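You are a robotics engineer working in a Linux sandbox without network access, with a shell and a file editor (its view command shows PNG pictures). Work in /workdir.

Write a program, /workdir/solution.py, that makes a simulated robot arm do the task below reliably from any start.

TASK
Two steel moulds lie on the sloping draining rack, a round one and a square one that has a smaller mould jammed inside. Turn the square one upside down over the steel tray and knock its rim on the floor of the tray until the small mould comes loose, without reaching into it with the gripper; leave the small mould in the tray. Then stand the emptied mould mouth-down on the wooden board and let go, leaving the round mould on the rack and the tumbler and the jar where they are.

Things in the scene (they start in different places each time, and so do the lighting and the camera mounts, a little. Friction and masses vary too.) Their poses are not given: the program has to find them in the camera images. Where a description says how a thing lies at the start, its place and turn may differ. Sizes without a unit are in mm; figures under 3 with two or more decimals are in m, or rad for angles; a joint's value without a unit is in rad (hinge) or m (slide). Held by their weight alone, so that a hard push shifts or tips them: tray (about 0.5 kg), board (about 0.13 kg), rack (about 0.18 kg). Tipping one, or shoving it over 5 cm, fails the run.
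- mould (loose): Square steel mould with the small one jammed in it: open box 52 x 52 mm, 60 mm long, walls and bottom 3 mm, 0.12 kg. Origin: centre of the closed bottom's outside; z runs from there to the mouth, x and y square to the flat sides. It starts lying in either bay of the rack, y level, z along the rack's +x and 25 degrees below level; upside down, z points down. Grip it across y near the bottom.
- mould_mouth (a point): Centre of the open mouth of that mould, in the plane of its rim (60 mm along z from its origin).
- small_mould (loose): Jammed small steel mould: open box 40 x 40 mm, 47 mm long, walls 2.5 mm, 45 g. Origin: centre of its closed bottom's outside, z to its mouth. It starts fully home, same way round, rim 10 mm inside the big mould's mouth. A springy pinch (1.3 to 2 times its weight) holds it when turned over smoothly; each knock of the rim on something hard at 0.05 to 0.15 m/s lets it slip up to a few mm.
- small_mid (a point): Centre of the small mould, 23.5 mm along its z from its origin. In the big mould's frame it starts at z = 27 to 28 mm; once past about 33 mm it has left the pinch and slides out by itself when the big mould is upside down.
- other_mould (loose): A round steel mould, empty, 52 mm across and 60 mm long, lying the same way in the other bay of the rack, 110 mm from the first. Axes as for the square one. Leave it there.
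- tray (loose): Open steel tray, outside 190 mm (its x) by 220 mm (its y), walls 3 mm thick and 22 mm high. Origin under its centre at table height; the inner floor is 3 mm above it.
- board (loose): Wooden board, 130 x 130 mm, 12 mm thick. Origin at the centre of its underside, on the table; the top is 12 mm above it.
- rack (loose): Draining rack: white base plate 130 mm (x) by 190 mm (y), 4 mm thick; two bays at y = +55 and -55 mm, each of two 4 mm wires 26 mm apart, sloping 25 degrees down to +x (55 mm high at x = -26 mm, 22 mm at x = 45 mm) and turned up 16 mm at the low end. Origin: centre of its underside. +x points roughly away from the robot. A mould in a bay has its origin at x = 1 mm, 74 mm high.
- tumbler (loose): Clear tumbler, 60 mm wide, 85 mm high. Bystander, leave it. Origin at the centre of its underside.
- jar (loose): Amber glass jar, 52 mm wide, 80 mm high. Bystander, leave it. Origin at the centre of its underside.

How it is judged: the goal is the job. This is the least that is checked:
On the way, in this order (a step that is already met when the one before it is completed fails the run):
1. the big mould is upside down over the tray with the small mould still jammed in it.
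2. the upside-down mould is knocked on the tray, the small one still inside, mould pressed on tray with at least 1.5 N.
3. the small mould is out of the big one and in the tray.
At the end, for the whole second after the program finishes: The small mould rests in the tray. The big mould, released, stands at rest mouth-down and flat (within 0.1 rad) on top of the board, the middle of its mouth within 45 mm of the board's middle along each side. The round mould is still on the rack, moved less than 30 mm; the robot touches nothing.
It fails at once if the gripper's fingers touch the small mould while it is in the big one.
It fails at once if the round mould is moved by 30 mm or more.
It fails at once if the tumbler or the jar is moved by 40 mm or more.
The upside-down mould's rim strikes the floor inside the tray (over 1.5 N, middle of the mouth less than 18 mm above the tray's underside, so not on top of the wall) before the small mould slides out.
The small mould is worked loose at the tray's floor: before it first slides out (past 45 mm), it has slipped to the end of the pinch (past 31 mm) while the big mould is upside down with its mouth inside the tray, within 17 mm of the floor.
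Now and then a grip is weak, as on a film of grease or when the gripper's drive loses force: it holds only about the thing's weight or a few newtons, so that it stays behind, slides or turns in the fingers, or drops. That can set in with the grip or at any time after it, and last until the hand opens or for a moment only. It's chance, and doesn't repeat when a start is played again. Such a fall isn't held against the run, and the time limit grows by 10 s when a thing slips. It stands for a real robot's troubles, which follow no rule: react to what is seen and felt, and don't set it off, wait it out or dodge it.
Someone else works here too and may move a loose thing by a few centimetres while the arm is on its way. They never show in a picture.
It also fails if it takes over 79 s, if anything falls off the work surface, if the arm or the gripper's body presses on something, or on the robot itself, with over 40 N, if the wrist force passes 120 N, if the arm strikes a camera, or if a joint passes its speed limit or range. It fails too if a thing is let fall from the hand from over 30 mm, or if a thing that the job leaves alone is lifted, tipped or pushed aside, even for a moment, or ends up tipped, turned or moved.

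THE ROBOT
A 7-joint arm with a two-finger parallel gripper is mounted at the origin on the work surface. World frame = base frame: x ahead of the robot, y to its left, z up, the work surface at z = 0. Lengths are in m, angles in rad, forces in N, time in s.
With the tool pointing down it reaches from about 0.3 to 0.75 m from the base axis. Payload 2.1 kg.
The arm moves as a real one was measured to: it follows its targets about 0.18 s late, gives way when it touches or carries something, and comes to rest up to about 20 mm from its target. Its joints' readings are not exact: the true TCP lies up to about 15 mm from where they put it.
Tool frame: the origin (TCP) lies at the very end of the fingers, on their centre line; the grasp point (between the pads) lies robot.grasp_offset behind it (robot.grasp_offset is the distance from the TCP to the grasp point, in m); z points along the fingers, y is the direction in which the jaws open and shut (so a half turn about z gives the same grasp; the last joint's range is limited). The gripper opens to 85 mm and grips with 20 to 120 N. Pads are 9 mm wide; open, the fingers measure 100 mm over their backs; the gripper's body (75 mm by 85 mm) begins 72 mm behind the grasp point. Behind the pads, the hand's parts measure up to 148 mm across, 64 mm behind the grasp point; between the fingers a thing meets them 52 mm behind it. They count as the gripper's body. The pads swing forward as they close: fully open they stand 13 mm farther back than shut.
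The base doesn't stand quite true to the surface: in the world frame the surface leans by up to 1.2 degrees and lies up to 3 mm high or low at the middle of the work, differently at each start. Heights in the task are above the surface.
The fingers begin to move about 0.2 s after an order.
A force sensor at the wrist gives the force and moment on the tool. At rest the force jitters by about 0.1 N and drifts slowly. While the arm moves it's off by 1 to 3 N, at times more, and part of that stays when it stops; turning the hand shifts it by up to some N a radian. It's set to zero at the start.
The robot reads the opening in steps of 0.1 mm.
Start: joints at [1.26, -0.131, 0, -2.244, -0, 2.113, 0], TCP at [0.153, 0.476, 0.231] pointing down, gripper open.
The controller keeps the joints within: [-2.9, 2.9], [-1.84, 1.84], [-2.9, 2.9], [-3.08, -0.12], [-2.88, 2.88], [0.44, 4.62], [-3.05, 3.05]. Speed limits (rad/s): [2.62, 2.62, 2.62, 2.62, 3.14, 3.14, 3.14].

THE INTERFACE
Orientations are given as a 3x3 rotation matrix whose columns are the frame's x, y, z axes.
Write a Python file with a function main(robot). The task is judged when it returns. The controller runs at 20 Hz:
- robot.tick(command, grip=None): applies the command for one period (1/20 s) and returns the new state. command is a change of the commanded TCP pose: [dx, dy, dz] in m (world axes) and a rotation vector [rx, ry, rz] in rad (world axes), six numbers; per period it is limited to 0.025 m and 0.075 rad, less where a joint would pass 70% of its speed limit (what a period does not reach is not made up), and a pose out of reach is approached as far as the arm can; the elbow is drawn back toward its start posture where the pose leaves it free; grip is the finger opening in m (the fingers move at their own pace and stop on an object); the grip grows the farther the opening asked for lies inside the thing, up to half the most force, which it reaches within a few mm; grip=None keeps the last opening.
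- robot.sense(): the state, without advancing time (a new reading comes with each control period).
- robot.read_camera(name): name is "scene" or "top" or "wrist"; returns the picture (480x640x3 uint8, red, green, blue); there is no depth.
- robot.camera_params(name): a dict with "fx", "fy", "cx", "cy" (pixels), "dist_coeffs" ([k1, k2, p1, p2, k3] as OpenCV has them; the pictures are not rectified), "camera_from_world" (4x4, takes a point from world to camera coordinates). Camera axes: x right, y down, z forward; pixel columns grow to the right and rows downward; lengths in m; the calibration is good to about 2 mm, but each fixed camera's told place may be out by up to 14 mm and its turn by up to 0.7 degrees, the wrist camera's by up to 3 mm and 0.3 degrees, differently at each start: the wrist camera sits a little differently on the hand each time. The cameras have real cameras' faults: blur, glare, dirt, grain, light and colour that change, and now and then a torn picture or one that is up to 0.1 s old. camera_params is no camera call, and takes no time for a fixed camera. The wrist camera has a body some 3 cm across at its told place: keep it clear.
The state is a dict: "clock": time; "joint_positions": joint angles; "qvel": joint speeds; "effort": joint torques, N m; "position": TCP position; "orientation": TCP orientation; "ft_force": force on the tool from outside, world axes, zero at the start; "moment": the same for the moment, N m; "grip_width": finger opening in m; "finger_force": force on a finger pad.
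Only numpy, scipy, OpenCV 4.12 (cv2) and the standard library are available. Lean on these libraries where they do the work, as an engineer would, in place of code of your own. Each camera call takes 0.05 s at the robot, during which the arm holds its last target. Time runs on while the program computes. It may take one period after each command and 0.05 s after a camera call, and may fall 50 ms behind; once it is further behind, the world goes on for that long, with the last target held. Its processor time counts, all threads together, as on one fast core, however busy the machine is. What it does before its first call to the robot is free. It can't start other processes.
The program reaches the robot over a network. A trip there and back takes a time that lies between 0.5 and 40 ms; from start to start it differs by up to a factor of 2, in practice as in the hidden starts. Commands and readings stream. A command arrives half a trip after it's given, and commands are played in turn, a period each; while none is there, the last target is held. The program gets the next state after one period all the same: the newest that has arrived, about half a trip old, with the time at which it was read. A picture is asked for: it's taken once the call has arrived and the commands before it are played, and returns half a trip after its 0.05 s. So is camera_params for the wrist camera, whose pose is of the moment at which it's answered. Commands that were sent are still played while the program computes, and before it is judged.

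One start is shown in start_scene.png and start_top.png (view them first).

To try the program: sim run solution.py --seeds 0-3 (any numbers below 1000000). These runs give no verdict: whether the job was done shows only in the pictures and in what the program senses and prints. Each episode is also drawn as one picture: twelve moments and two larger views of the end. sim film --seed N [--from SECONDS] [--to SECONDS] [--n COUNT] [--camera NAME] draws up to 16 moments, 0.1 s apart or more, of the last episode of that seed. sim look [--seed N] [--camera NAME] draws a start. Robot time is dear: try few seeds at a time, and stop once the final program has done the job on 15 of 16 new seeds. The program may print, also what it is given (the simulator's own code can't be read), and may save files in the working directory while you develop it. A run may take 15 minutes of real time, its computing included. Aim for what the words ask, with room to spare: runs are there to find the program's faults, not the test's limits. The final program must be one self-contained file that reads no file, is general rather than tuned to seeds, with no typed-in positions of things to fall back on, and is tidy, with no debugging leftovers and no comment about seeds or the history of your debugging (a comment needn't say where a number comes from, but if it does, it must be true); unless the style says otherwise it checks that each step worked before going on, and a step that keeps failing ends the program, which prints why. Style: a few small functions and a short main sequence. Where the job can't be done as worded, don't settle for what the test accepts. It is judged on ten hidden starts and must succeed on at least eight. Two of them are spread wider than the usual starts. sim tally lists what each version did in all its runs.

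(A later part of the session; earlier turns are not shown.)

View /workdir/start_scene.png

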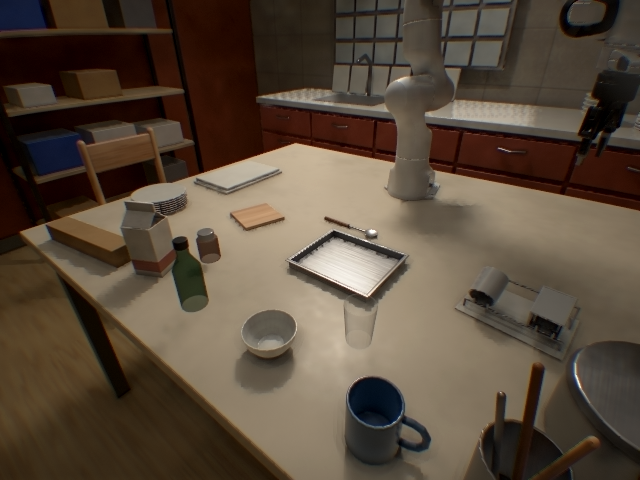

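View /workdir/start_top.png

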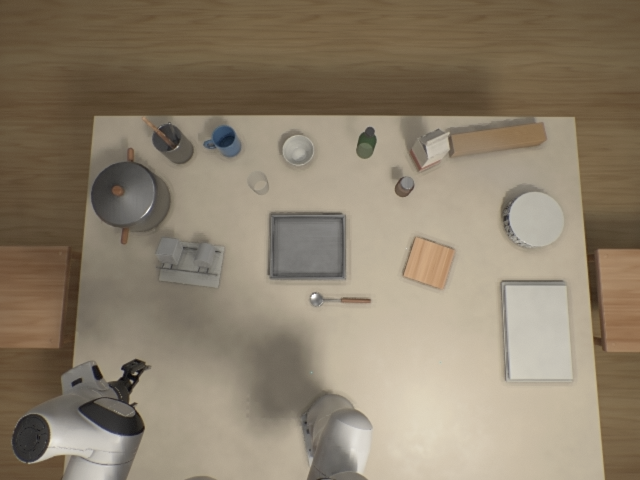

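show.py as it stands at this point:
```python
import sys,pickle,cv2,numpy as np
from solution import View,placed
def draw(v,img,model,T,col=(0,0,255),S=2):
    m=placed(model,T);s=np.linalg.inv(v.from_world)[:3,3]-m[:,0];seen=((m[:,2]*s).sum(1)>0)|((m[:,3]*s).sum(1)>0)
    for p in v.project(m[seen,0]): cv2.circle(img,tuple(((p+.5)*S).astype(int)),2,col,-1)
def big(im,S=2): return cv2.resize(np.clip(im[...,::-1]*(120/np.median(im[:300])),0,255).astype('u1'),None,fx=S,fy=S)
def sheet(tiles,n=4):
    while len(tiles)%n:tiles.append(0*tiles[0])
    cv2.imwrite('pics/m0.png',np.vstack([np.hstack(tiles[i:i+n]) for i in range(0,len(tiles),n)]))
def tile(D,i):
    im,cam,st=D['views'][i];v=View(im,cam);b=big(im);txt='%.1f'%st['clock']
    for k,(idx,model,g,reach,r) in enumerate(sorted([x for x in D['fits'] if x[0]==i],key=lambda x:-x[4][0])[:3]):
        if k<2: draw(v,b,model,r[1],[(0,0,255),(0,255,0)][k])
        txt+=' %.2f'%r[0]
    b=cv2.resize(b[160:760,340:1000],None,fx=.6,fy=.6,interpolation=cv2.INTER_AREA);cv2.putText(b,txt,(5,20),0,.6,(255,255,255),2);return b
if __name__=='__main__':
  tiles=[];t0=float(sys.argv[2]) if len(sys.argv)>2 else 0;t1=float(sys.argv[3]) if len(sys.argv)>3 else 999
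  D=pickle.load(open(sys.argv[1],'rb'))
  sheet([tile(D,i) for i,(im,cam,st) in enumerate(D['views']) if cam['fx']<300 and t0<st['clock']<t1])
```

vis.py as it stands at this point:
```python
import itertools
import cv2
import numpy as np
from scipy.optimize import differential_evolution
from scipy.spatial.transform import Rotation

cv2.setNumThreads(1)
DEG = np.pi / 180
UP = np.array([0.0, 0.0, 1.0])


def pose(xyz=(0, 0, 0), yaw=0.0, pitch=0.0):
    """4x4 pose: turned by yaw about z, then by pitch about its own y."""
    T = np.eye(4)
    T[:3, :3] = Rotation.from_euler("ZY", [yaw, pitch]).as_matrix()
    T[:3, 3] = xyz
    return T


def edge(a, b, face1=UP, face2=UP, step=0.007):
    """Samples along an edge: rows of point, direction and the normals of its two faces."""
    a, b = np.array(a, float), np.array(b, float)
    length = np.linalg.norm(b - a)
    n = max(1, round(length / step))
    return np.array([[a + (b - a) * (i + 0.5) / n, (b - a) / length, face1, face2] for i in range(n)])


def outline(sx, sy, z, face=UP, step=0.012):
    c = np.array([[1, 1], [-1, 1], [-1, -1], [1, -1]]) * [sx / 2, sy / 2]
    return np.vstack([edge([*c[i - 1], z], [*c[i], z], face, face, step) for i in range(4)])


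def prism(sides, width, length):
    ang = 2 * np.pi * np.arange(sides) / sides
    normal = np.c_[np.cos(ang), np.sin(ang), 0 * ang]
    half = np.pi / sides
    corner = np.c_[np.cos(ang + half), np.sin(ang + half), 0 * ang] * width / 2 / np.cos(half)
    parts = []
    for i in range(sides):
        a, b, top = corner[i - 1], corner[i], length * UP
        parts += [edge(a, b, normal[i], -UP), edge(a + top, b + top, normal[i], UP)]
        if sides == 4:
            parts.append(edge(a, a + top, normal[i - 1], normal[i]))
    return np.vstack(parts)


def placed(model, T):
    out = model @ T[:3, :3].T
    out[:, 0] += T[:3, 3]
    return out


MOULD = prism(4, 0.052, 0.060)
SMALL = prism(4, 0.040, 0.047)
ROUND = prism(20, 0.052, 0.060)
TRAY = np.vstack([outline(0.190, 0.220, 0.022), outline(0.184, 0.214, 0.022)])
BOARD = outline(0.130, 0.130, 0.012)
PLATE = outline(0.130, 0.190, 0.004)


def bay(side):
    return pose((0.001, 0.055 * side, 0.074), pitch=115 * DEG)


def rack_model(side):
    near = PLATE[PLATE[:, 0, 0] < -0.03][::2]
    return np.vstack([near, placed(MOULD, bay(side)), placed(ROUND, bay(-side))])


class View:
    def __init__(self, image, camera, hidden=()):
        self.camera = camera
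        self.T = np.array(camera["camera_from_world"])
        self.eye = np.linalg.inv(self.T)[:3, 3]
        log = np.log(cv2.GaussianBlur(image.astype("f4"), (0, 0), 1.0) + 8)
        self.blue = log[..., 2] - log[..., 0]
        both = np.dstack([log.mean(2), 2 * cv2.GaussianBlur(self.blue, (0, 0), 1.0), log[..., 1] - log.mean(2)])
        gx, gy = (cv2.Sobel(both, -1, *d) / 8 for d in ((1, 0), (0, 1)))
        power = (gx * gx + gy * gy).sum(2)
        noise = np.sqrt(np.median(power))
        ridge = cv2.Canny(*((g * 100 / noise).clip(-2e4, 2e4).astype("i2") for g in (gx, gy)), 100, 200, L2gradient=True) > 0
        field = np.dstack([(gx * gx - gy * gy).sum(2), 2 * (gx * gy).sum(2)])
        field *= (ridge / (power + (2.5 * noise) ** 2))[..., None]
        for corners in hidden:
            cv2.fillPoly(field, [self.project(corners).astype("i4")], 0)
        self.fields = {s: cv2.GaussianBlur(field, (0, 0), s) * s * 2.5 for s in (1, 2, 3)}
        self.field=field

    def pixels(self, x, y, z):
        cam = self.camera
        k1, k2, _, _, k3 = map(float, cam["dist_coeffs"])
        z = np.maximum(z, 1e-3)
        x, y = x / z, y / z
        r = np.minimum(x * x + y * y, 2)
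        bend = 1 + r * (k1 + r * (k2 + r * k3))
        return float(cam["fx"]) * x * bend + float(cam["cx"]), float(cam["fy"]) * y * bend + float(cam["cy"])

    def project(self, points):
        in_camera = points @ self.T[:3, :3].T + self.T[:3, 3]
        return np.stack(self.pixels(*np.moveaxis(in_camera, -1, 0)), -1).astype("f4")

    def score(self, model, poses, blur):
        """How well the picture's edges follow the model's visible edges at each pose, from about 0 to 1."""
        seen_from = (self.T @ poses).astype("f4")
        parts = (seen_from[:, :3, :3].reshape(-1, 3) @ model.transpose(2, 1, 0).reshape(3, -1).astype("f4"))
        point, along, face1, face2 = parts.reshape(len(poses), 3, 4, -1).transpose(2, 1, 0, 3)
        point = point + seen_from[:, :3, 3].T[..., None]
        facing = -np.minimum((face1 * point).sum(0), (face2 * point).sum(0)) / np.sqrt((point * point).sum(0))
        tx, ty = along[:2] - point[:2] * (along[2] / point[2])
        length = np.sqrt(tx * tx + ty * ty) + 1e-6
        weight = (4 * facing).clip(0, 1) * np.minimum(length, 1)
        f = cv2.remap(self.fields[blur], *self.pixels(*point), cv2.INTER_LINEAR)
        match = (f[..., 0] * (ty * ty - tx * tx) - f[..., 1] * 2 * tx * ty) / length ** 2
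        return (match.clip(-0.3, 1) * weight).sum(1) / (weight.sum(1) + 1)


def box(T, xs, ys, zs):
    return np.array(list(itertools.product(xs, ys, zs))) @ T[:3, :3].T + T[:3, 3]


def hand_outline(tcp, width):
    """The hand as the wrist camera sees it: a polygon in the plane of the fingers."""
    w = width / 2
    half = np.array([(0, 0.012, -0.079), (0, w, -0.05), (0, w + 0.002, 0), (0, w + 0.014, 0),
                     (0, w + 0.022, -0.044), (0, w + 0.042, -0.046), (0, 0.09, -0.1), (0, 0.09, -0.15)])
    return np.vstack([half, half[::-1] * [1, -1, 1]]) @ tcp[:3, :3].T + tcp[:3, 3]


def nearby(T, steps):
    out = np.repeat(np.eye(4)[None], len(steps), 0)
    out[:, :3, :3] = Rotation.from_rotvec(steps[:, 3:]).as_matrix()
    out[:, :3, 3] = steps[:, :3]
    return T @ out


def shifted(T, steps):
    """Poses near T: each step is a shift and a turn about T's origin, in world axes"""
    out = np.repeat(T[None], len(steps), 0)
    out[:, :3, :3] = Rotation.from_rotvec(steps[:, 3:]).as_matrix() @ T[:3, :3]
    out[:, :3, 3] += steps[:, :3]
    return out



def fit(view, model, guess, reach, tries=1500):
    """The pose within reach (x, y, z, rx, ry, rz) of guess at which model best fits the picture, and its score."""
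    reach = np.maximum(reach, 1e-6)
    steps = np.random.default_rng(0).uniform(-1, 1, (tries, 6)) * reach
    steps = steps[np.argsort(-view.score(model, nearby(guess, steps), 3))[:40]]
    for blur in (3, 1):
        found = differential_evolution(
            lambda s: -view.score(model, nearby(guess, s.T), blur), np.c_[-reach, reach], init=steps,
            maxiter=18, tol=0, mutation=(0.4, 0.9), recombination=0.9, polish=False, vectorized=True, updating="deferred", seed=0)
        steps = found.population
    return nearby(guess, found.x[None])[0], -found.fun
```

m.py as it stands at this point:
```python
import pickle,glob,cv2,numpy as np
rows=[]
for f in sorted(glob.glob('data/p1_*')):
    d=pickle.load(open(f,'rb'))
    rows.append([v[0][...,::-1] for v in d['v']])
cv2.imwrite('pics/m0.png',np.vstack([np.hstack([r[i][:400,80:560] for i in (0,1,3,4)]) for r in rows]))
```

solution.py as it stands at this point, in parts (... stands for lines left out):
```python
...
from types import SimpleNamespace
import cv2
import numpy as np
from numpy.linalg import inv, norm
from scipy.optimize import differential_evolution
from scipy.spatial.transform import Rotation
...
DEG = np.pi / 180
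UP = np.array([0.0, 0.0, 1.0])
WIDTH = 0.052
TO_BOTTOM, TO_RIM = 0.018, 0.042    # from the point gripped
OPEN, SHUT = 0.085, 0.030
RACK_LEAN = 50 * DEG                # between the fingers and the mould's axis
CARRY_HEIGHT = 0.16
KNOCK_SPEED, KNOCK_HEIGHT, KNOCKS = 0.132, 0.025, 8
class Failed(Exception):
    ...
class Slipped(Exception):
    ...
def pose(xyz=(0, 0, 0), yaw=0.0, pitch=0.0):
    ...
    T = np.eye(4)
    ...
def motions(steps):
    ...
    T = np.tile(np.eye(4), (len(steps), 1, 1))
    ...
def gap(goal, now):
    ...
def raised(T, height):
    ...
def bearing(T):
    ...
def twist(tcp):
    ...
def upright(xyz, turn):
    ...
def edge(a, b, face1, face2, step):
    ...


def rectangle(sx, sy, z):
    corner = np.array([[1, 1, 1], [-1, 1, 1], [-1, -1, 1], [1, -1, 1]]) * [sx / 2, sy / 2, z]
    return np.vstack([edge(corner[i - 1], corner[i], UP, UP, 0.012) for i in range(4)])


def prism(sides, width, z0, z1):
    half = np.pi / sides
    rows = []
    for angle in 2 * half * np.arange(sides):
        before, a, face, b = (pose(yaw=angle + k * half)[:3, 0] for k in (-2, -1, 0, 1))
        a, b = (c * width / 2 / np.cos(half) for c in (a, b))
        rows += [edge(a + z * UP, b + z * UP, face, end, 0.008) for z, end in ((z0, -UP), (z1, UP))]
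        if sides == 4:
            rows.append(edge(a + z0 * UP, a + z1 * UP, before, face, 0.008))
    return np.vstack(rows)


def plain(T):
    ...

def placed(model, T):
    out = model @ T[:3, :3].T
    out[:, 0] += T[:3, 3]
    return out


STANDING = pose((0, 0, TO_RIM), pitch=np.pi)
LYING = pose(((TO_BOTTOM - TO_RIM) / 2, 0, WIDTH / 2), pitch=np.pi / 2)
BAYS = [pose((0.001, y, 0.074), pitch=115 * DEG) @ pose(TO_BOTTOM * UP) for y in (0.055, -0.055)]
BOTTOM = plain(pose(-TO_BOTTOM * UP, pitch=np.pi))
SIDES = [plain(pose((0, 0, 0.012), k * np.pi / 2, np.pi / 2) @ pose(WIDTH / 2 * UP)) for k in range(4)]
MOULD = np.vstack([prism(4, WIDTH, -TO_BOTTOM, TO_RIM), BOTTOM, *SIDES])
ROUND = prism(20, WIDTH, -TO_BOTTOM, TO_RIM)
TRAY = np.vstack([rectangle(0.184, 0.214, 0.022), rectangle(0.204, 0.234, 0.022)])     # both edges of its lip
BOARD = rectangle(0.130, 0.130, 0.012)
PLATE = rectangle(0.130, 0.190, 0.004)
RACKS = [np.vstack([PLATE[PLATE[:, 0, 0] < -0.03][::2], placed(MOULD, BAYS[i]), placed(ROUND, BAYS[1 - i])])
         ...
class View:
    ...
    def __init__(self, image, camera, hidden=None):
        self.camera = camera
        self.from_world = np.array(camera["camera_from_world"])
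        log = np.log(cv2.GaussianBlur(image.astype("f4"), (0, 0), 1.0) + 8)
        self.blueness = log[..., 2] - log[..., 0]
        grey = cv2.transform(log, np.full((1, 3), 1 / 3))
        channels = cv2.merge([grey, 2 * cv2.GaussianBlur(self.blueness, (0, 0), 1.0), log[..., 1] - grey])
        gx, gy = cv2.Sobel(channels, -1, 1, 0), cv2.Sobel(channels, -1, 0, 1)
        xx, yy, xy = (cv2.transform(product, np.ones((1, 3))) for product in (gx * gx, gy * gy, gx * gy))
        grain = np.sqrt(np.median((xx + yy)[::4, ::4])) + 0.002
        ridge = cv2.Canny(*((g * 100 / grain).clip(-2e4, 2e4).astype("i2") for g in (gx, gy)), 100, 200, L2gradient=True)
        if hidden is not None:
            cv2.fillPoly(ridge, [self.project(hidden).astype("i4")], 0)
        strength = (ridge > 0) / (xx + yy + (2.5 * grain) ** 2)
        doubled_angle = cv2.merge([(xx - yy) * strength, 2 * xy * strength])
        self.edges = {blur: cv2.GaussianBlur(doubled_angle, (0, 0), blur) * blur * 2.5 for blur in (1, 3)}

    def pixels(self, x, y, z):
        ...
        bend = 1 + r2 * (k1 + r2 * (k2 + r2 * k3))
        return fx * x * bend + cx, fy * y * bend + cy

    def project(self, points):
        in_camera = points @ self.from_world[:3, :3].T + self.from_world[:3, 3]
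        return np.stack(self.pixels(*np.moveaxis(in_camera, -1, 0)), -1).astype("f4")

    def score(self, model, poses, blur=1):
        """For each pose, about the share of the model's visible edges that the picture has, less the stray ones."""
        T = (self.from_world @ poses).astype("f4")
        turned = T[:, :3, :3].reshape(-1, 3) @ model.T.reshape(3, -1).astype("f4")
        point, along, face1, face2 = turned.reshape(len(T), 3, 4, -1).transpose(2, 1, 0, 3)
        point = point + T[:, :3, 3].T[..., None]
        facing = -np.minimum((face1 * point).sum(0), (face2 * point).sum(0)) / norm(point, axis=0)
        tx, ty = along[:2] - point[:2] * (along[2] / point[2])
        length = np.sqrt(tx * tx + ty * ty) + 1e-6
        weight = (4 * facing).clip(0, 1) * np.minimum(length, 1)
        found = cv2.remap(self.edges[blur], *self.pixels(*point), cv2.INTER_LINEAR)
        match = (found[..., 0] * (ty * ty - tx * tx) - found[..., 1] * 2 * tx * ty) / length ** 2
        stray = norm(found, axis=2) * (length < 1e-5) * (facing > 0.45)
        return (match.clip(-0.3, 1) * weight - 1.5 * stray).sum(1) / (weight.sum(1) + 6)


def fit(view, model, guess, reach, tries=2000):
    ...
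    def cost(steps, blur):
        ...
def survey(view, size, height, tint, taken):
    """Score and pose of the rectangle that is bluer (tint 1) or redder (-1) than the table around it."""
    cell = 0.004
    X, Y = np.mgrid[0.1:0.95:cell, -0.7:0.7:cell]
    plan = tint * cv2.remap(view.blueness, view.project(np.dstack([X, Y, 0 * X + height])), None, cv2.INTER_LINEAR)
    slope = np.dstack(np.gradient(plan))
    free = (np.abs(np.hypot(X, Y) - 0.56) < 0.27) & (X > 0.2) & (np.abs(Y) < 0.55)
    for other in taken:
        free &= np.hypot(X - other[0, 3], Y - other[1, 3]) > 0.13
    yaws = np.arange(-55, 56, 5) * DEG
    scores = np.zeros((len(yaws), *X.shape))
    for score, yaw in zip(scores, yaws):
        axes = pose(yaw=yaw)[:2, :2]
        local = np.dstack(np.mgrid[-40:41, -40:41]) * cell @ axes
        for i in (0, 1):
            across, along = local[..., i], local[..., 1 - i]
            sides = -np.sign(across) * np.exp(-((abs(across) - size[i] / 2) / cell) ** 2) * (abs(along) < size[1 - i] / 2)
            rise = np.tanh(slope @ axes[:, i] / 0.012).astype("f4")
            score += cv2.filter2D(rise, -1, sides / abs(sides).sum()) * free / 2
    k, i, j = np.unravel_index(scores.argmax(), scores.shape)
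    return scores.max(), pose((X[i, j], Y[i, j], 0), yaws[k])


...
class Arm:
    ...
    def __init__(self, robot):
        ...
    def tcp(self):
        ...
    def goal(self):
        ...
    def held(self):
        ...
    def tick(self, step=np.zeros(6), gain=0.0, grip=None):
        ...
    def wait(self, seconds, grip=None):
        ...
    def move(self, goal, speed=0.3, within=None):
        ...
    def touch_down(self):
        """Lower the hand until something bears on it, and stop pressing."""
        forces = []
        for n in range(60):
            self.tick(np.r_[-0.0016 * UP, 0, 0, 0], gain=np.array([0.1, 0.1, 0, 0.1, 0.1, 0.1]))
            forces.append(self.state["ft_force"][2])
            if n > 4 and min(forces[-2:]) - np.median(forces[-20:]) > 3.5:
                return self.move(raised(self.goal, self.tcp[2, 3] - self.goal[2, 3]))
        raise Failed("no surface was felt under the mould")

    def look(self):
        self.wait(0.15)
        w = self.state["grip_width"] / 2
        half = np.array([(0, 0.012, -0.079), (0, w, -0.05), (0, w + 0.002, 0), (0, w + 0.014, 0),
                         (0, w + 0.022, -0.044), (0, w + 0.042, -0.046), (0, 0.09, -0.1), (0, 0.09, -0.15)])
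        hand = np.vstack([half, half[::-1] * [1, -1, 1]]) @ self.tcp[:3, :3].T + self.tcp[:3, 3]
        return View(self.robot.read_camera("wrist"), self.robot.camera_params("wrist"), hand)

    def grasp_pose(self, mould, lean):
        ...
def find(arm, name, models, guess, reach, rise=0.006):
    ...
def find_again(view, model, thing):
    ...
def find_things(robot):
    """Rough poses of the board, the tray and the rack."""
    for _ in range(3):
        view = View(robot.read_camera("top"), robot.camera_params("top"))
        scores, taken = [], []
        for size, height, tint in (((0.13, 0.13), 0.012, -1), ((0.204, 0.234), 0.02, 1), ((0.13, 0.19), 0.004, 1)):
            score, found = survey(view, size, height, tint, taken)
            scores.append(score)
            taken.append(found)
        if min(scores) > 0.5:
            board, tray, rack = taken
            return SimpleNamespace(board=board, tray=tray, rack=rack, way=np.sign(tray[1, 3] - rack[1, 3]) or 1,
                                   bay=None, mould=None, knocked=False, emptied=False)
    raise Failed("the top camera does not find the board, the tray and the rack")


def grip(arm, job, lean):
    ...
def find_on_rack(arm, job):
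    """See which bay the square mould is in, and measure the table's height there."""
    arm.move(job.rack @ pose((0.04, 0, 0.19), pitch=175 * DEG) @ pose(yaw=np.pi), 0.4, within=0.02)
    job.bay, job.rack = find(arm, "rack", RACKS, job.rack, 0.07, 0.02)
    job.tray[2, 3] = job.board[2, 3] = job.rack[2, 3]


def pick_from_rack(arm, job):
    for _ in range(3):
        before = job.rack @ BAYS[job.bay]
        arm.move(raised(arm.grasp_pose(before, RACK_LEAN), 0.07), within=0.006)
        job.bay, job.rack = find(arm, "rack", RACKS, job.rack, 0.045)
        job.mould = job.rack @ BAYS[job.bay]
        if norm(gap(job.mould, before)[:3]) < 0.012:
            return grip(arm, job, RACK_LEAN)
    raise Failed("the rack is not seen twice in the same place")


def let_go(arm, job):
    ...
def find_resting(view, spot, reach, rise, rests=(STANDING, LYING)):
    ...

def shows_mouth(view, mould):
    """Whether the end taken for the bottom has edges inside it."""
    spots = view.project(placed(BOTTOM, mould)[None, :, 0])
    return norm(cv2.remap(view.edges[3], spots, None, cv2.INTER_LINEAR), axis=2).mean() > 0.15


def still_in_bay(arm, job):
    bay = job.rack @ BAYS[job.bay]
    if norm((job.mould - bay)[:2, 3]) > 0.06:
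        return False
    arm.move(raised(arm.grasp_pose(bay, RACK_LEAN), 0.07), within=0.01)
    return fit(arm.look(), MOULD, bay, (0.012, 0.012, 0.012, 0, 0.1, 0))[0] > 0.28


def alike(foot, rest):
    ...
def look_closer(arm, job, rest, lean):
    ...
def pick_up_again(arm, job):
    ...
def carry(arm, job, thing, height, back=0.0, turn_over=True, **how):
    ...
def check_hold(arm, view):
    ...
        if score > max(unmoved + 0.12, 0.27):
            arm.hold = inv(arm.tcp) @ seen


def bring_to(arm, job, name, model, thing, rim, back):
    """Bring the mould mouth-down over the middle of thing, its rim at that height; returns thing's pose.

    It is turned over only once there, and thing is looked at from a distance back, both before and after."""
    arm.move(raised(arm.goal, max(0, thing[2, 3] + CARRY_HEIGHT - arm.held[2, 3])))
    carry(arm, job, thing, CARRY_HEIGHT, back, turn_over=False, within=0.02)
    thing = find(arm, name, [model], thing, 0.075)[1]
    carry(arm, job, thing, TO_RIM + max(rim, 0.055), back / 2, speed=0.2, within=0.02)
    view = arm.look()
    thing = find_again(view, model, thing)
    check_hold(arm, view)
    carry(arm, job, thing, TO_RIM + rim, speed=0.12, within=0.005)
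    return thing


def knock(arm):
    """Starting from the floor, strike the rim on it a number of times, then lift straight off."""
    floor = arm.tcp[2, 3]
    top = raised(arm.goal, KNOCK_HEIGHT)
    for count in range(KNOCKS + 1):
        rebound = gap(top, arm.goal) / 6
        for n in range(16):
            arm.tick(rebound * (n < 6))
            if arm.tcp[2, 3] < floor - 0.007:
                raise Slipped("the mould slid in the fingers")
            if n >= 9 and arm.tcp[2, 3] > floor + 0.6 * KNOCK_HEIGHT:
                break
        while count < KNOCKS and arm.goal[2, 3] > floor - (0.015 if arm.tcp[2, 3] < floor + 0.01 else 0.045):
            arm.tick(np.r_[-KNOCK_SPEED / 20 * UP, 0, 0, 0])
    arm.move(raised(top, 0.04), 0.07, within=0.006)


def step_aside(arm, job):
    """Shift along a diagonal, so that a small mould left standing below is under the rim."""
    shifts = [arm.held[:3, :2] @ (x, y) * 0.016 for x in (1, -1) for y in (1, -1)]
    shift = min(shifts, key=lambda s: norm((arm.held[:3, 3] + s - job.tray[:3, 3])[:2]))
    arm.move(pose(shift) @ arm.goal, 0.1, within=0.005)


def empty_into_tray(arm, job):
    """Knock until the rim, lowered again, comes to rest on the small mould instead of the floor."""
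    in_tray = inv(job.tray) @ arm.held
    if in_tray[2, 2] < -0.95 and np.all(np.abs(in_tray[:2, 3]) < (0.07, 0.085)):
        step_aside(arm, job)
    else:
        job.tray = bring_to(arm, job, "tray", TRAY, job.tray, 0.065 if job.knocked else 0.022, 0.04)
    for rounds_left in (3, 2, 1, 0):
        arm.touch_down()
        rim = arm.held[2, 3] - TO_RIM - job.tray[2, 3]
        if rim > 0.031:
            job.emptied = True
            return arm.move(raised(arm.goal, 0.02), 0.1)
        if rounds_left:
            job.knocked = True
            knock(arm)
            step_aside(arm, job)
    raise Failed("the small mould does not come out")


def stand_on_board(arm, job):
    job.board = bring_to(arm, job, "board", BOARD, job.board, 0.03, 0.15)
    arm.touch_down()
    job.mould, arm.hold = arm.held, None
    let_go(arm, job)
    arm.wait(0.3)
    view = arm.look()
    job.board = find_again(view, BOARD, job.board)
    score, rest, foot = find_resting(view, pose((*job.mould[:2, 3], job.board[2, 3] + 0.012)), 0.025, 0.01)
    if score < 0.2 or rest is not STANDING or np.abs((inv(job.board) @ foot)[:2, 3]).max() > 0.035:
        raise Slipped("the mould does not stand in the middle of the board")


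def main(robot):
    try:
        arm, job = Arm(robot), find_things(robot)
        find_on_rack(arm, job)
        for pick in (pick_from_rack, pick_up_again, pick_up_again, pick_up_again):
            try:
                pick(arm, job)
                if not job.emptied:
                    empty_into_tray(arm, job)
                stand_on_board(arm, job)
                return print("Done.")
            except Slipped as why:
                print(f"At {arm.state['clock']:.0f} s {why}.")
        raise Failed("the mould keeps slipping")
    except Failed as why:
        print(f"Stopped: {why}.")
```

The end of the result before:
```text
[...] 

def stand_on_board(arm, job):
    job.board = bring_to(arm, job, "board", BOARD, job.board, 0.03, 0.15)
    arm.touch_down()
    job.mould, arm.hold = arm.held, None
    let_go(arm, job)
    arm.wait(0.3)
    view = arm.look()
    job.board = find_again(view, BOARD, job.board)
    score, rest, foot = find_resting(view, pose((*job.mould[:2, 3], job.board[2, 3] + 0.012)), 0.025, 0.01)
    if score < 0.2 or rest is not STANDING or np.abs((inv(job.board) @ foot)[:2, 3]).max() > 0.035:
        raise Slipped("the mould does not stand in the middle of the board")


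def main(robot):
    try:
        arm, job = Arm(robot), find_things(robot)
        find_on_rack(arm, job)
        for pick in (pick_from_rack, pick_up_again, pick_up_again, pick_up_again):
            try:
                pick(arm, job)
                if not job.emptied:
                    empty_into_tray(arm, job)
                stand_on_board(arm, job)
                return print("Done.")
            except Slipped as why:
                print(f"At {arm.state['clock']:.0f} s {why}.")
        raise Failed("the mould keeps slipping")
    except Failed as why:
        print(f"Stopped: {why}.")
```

```bash
cd /workdir; python3 - <<'E'
s=open('solution_dbg.py').read()
def rep(a,b):
    global s
    assert a in s,a
    s=s.replace(a,b)
rep('''        step_aside(arm, job)
    else:''','''        job.knocked = True      # it has come down in the tray, which may have freed the small one
        step_aside(arm, job)
    else:''')
rep('''        if rim > 0.031:
            job.emptied = True
            return arm.move(raised(arm.goal, 0.02), 0.1)
''','''        if job.knocked and rim > 0.024:
            print(f"The small mould is out: it is felt {1000 * rim:.0f} mm above the table.")
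            job.emptied = True
            arm.move(raised(arm.goal, 0.02), 0.1)
            return
''')
rep('''                return print("Done.")
''','''                return
''')
rep('''    if score < 0.2 or rest is not STANDING or np.abs((inv(job.board) @ foot)[:2, 3]).max() > 0.035:
        raise Slipped("the mould does not stand in the middle of the board")
''','''    off = np.abs((inv(job.board) @ foot)[:2, 3]).max()
    if score < 0.2 or rest is not STANDING or off > 0.035:
        raise Slipped("the mould does not stand in the middle of the board")
    print(f"Done: the square mould stands on the board, {1000 * off:.0f} mm from its middle.")
''')
rep('''def stand_on_board(arm, job):
''','''def stand_on_board(arm, job):
    """Set the mould down mouth first, let go, and see that it stands there."""
''')
rep('''def pick_from_rack(arm, job):
''','''def pick_from_rack(arm, job):
    """Grip the mould in its bay, once two looks agree on where it is."""
''')
rep('''def still_in_bay(arm, job):
''','''def still_in_bay(arm, job):
    """Whether the mould has stayed behind in its bay or dropped back into it."""
''')
rep('''    """Rough poses of the board, the tray and the rack."""''','''    """The job's record, with rough poses of the things; way is the sign of y on the way from rack to tray."""''')
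rep('''    def look(self):
''','''    def look(self):
        """The wrist camera's view, without the hand."""
''')
rep('''def prism(sides, width, z0, z1):
''','''def prism(sides, width, z0, z1):
    """A square mould's edges or, with many sides, a round one's two rims."""
''')
rep('''        ridge = cv2.Canny(*((g * 100 / grain).clip(-2e4, 2e4).astype("i2") for g in (gx, gy)), 100, 200, L2gradient=True)
''','''        scaled = [(g * 100 / grain).clip(-2e4, 2e4).astype("i2") for g in (gx, gy)]
        ridge = cv2.Canny(*scaled, 100, 200, L2gradient=True)
''')
rep('''            across, along = local[..., i], local[..., 1 - i]
            sides = -np.sign(across) * np.exp(-((abs(across) - size[i] / 2) / cell) ** 2) * (abs(along) < size[1 - i] / 2)
''','''            across, within = local[..., i], abs(local[..., 1 - i]) < size[1 - i] / 2
            sides = -np.sign(across) * np.exp(-((abs(across) - size[i] / 2) / cell) ** 2) * within
''')
rep('''        while count < KNOCKS and''','''        # The arm lags and yields, so its goal runs on below the floor until the rim is about to strike.
        while count < KNOCKS and''')
rep("    def score(self, model, poses, blur=1):","    def score(self, model, poses, blur):")
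rep('''                return self.move(raised(self.goal, self.tcp[2, 3] - self.goal[2, 3]))
''','''                self.move(raised(self.goal, self.tcp[2, 3] - self.goal[2, 3]))
                return
''')
rep("It is turned over only once there, and thing is looked at from a distance back, both before and after.","It keeps its tilt until it is there. The camera looks at thing before and after the turn, from some way back.")
rep("STANDING = pose(","# The mould's pose when it rests on a level surface or in the rack, and the things' models\nSTANDING = pose(")
open('solution_dbg.py','w').write(s)
E
grep -v '#DBG' solution_dbg.py > solution.py; awk 'length>120' solution.py; python3 -c "import solution"; sim run solution.py --seeds 200-207
```

```text
seed 200: ran (36.45 s, 1.1 s of it while the program computed)
  peaks (forces smoothed over 0.04 s; joint_speed as a share of its limit): {'wrist_N': 22.99, 'joint_speed': 0.6}
  printed:
    The small mould is out: it is felt 48 mm above the table.
    Done: the square mould stands on the board, 8 mm from its middle.
seed 201: ran (37.55 s, 1.14 s of it while the program computed)
  peaks (forces smoothed over 0.04 s; joint_speed as a share of its limit): {'wrist_N': 20.96, 'joint_speed': 0.51}
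  printed:
    The small mould is out: it is felt 54 mm above the table.
    Done: the square mould stands on the board, 7 mm from its middle.
seed 202: ran (38.43 s, 1.21 s of it while the program computed)
  peaks (forces smoothed over 0.04 s; joint_speed as a share of its limit): {'wrist_N': 22.47, 'joint_speed': 0.63}
  printed:
    The small mould is out: it is felt 46 mm above the table.
    Done: the square mould stands on the board, 10 mm from its middle.
seed 203: ran (37.88 s, 1.48 s of it while the program computed)
  peaks (forces smoothed over 0.04 s; joint_speed as a share of its limit): {'wrist_N': 19.58, 'joint_speed': 0.6}; upsets: ['tray was moved 23 mm at 11.9 s']
  printed:
    The small mould is out: it is felt 47 mm above the table.
    Done: the square mould stands on the board, 0 mm from its middle.
seed 204: ran (38.41 s, 1.36 s of it while the program computed)
  peaks (forces smoothed over 0.04 s; joint_speed as a share of its limit): {'wrist_N': 23.24, 'joint_speed': 0.48}
  printed:
    The small mould is out: it is felt 52 mm above the table.
    Done: the square mould stands on the board, 3 mm from its middle.
seed 205: ran (37.15 s, 1.38 s of it while the program computed)
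  peaks (forces smoothed over 0.04 s; joint_speed as a share of its limit): {'wrist_N': 23.05, 'joint_speed': 0.53}; upsets: ['tray was moved 21 mm at 10.8 s']
  printed:
    The small mould is out: it is felt 51 mm above the table.
    Done: the square mould stands on the board, 5 mm from its middle.
seed 206: ran (39.34 s, 1.32 s of it while the program computed)
  peaks (forces smoothed over 0.04 s; joint_speed as a share of its limit): {'wrist_N': 23.22, 'joint_speed': 0.59}; upsets: ['tray was moved 22 mm at 12.3 s']
  printed:
    The small mould is out: it is felt 50 mm above the table.
    Done: the square mould stands on the board, 14 mm from its middle.
seed 207: ran (39.77 s, 1.49 s of it while the program computed)
  peaks (forces smoothed over 0.04 s; joint_speed as a share of its limit): {'wrist_N': 20.19, 'joint_speed': 0.47}; upsets: ['tray was moved 16 mm at 3.2 s']
  printed:
    The small mould is out: it is felt 47 mm above the table.
    Done: the square mould stands on the board, 13 mm from its middle.
seed 200 drawn, picture: /workdir/pics/film_99_200.png
seed 201 drawn, picture: /workdir/pics/film_99_201.png
seed 202 drawn, picture: /workdir/pics/film_99_202.png
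seed 203 drawn, picture: /workdir/pics/film_99_203.png
seed 204 drawn, picture: /workdir/pics/film_99_204.png
seed 205 drawn, picture: /workdir/pics/film_99_205.png
seed 206 drawn, picture: /workdir/pics/film_99_206.png
seed 207 drawn, picture: /workdir/pics/film_99_207.png
8 run
```

```bash
cd /workdir; sim run solution.py --seeds 208-215 | grep -v drawn; cat > ends.py <<'E'
import cv2,glob,numpy as np,sys
def ends(seeds,out):
    t=[]
    for s in seeds:
        a=cv2.imread(sorted(glob.glob(f'pics/film_*_{s}.png'),key=lambda f:int(f.split('_')[1]))[-1])
        z=lambda x:cv2.resize(x,(400,270),interpolation=cv2.INTER_CUBIC)
        im=np.hstack([z(a[520:655,950:1150]),z(a[790:1020,730:1070])]);cv2.putText(im,str(s),(5,20),0,.7,(0,255,255),2);t.append(im)
    cv2.imwrite(out,np.vstack([np.hstack(t[i:i+2]) for i in range(0,len(t),2)]))
ends(range(200,208),'pics/m0.png');ends(range(208,216),'pics/m1.png')
E
python3 ends.py
```

View /workdir/pics/m0.png

View /workdir/pics/m1.png

```text
seed 208: ran (39.17 s, 1.65 s of it while the program computed)
  peaks (forces smoothed over 0.04 s; joint_speed as a share of its limit): {'wrist_N': 22.1, 'joint_speed': 0.63}
  printed:
    The small mould is out: it is felt 48 mm above the table.
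    Done: the square mould stands on the board, 5 mm from its middle.
seed 209: ran (39.78 s, 1.36 s of it while the program computed)
  peaks (forces smoothed over 0.04 s; joint_speed as a share of its limit): {'wrist_N': 21.62, 'joint_speed': 0.5}
  printed:
    The small mould is out: it is felt 54 mm above the table.
    Done: the square mould stands on the board, 6 mm from its middle.
seed 210: ran (40.16 s, 1.43 s of it while the program computed)
  peaks (forces smoothed over 0.04 s; joint_speed as a share of its limit): {'wrist_N': 22.48, 'joint_speed': 0.56}; upsets: ['tray was moved 23 mm at 12.8 s']
  printed:
    The small mould is out: it is felt 47 mm above the table.
    Done: the square mould stands on the board, 10 mm from its middle.
seed 211: ran (39.62 s, 1.64 s of it while the program computed)
  peaks (forces smoothed over 0.04 s; joint_speed as a share of its limit): {'wrist_N': 22.34, 'joint_speed': 0.56}; upsets: ['tray was moved 22 mm at 11.2 s']
  printed:
    The small mould is out: it is felt 41 mm above the table.
    Done: the square mould stands on the board, 5 mm from its middle.
seed 212: ran (39.02 s, 1.45 s of it while the program computed)
  peaks (forces smoothed over 0.04 s; joint_speed as a share of its limit): {'wrist_N': 22.8, 'joint_speed': 0.55}
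  printed:
    The small mould is out: it is felt 42 mm above the table.
    Done: the square mould stands on the board, 18 mm from its middle.
seed 213: stopped at 79.00 s: out of time (79.0 s, 3.52 s of it while the program computed)
  peaks (forces smoothed over 0.04 s; joint_speed as a share of its limit): {'wrist_N': 21.13, 'joint_speed': 0.66}
  printed:
    The small mould is out: it is felt 45 mm above the table.
    At 36 s the mould does not stand in the middle of the board.
    At 54 s the mould does not stand in the middle of the board.
    At 72 s the mould does not stand in the middle of the board.
seed 214: ran (37.52 s, 1.31 s of it while the program computed)
  peaks (forces smoothed over 0.04 s; joint_speed as a share of its limit): {'wrist_N': 21.7, 'joint_speed': 0.49}; upsets: ['tray was moved 24 mm at 6.9 s']
  printed:
    The small mould is out: it is felt 57 mm above the table.
    Done: the square mould stands on the board, 11 mm from its middle.
seed 215: ran (37.81 s, 1.43 s of it while the program computed)
  peaks (forces smoothed over 0.04 s; joint_speed as a share of its limit): {'wrist_N': 20.55, 'joint_speed': 0.53}; upsets: ['tray was moved 25 mm at 9.9 s']
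  printed:
    The small mould is out: it is felt 48 mm above the table.
    Done: the square mould stands on the board, 4 mm from its middle.
8 run
```

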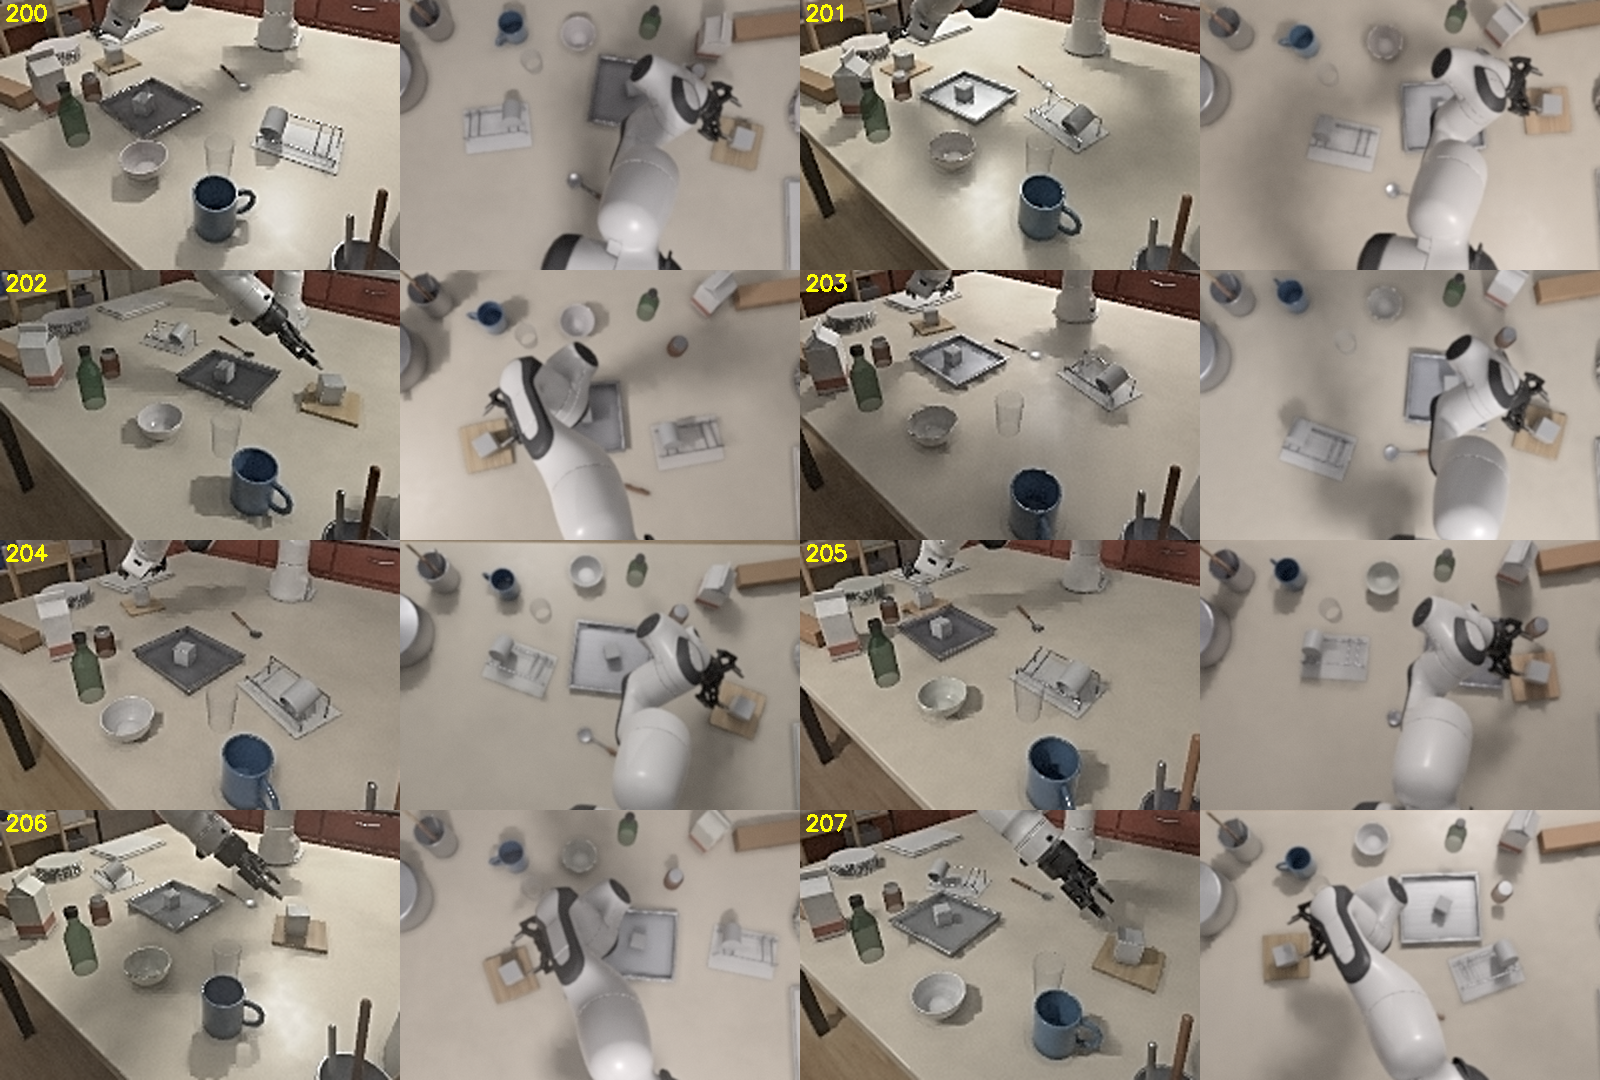

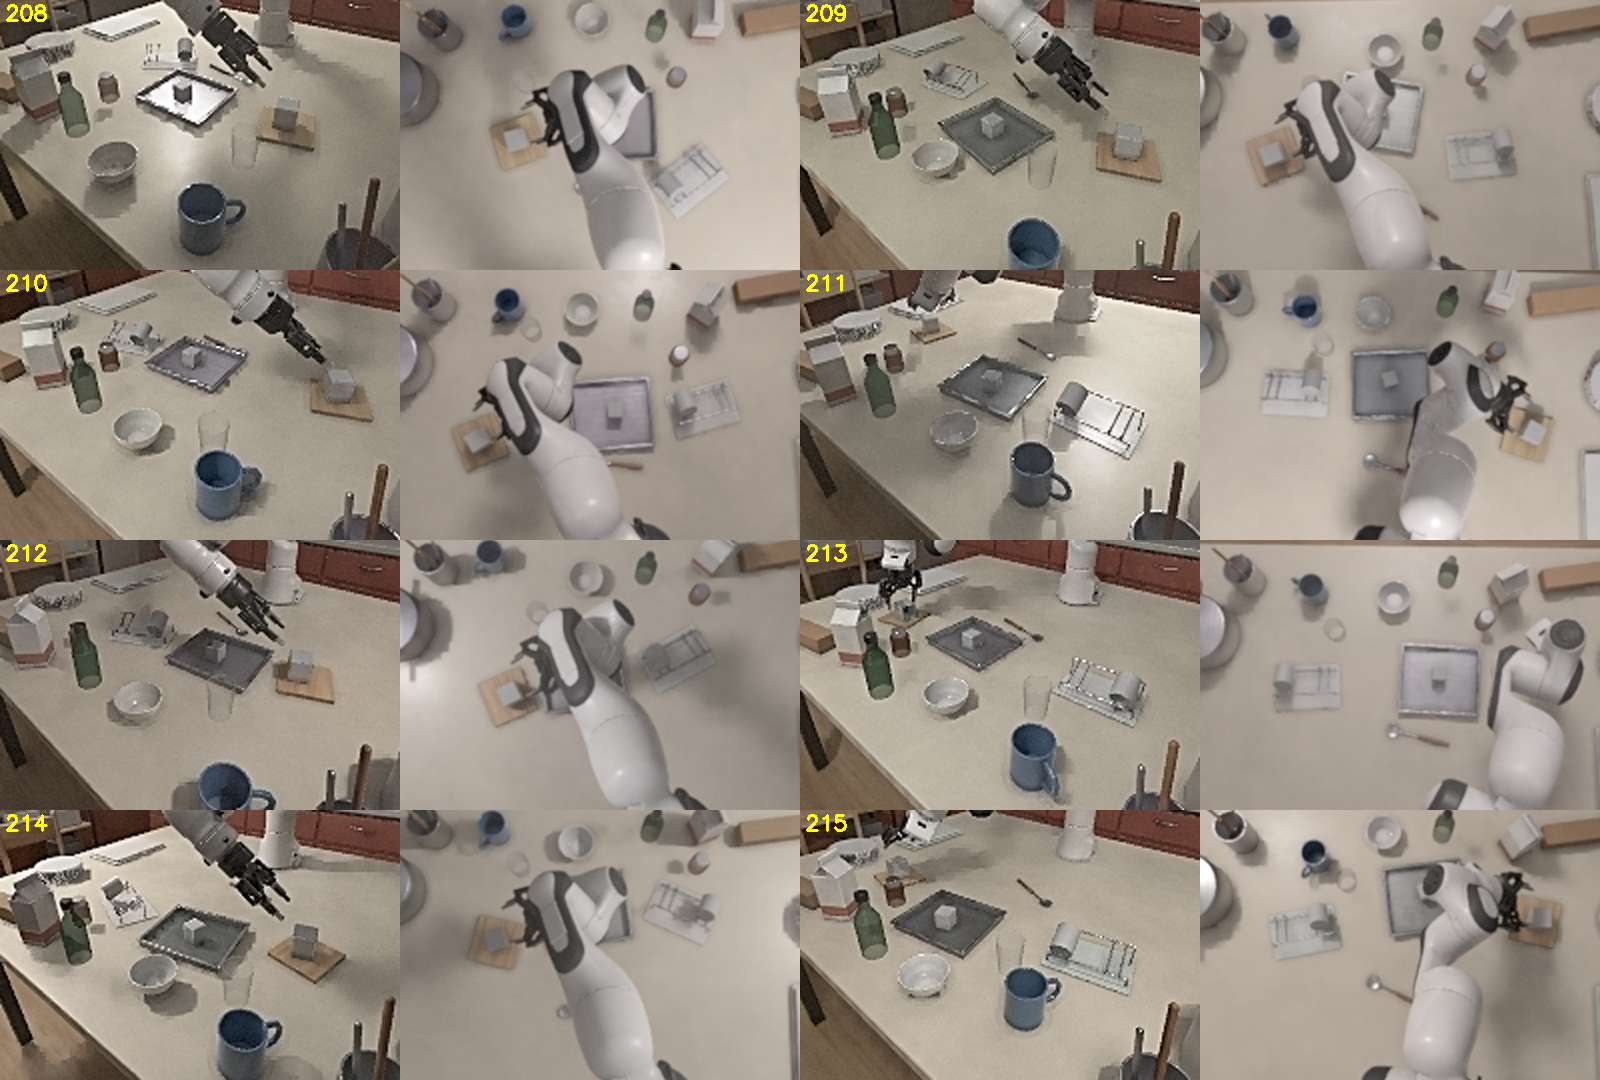

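```bash
cd /workdir; mv data/r_* old; cat solution_dbg.py rec.py | sed 's/pick_from_rack, pick_up_again, pick_up_again, pick_up_again/pick_from_rack, pick_up_again/' > dev.py; sim run dev.py --seeds 213; python3 show.py data/r_*.pkl 26 80
```

View /workdir/pics/m0.png

```text
seed 213: ran (37.02 s, 1.61 s of it while the program computed)
  peaks (forces smoothed over 0.04 s; joint_speed as a share of its limit): {'wrist_N': 22.84, 'joint_speed': 0.65}
  printed:
    survey [0.994 0.905 0.873] [array([ 0.56 , -0.376]), array([ 0.536, -0.068]), array([0.504, 0.32 ])]
    rack [0.2, 0.45] [ 0.017 -0.002  0.006 -0.022] 2.7
    rack [0.21, 0.42] [-0.     0.001 -0.004  0.004] 4.3083
    grip 0.050806000000000004 62.37643770748747 [ 0.625  0.343 -0.154 -2.254 -0.172  2.828  0.571] 7.5833
    tray [0.6] [ 0.015 -0.013 -0.    -0.038] 11.4333
      again 0.31 0.31 [ 0.004  0.007 -0.001]
    hold 0.25 0 62 13.575
    touch -0.0048 [ 0.435  0.569 -0.264 -2.043 -0.92   2.157 -0.688] 16.0917
    touch 0.0419 [ 0.5    0.518 -0.306 -1.991 -0.835  2.074 -0.809] 27.1917
    The small mould is out: it is felt 45 mm above the table.
    board [0.49] [ 0.024 -0.015 -0.003 -0.011] 29.1417
      again 0.47 0.47 [-0.003  0.002  0.002]
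    hold 0.25 0.35 63 30.5667
    touch -0.0052 [ 0.017  0.745 -0.452 -1.802 -0.958  2.447 -1.007] 33.45
      again 0.34 0.34 [-0.001  0.    -0.002]
    resting [(0.51, array([ 0.586, -0.38 ,  0.025])), (0.35, array([ 0.585, -0.386,  0.025]))]
    final [0.007 0.008 0.022]
    Done: the square mould stands on the board, 8 mm from its middle.
    data/r_226183357.pkl
seed 213 drawn, picture: /workdir/pics/film_108_213.png
1 run
```

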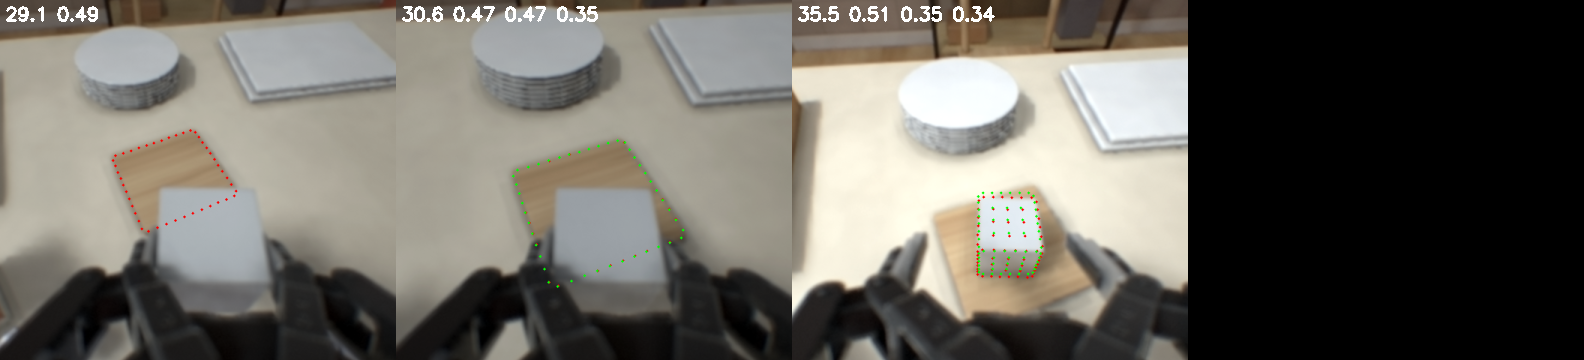

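```bash
cd /workdir; ls pics/*_213.png; python3 - <<'E'
import cv2,glob,numpy as np
f=sorted(glob.glob('pics/film_*_213.png'),key=lambda f:int(f.split('_')[1]))[0];a=cv2.imread(f)
t=[cv2.resize(a[225*r:225*r+130,300*c+20:300*c+200],None,fx=2.5,fy=2.5,interpolation=cv2.INTER_CUBIC) for r in(1,2) for c in range(4)]
cv2.imwrite('pics/m0.png',np.vstack([np.hstack(t[:4]),np.hstack(t[4:]),cv2.resize(a[675:],None,fx=1.5,fy=1.5)]))
E
```

View /workdir/pics/m0.png

```text
pics/film_107_213.png
pics/film_108_213.png
```

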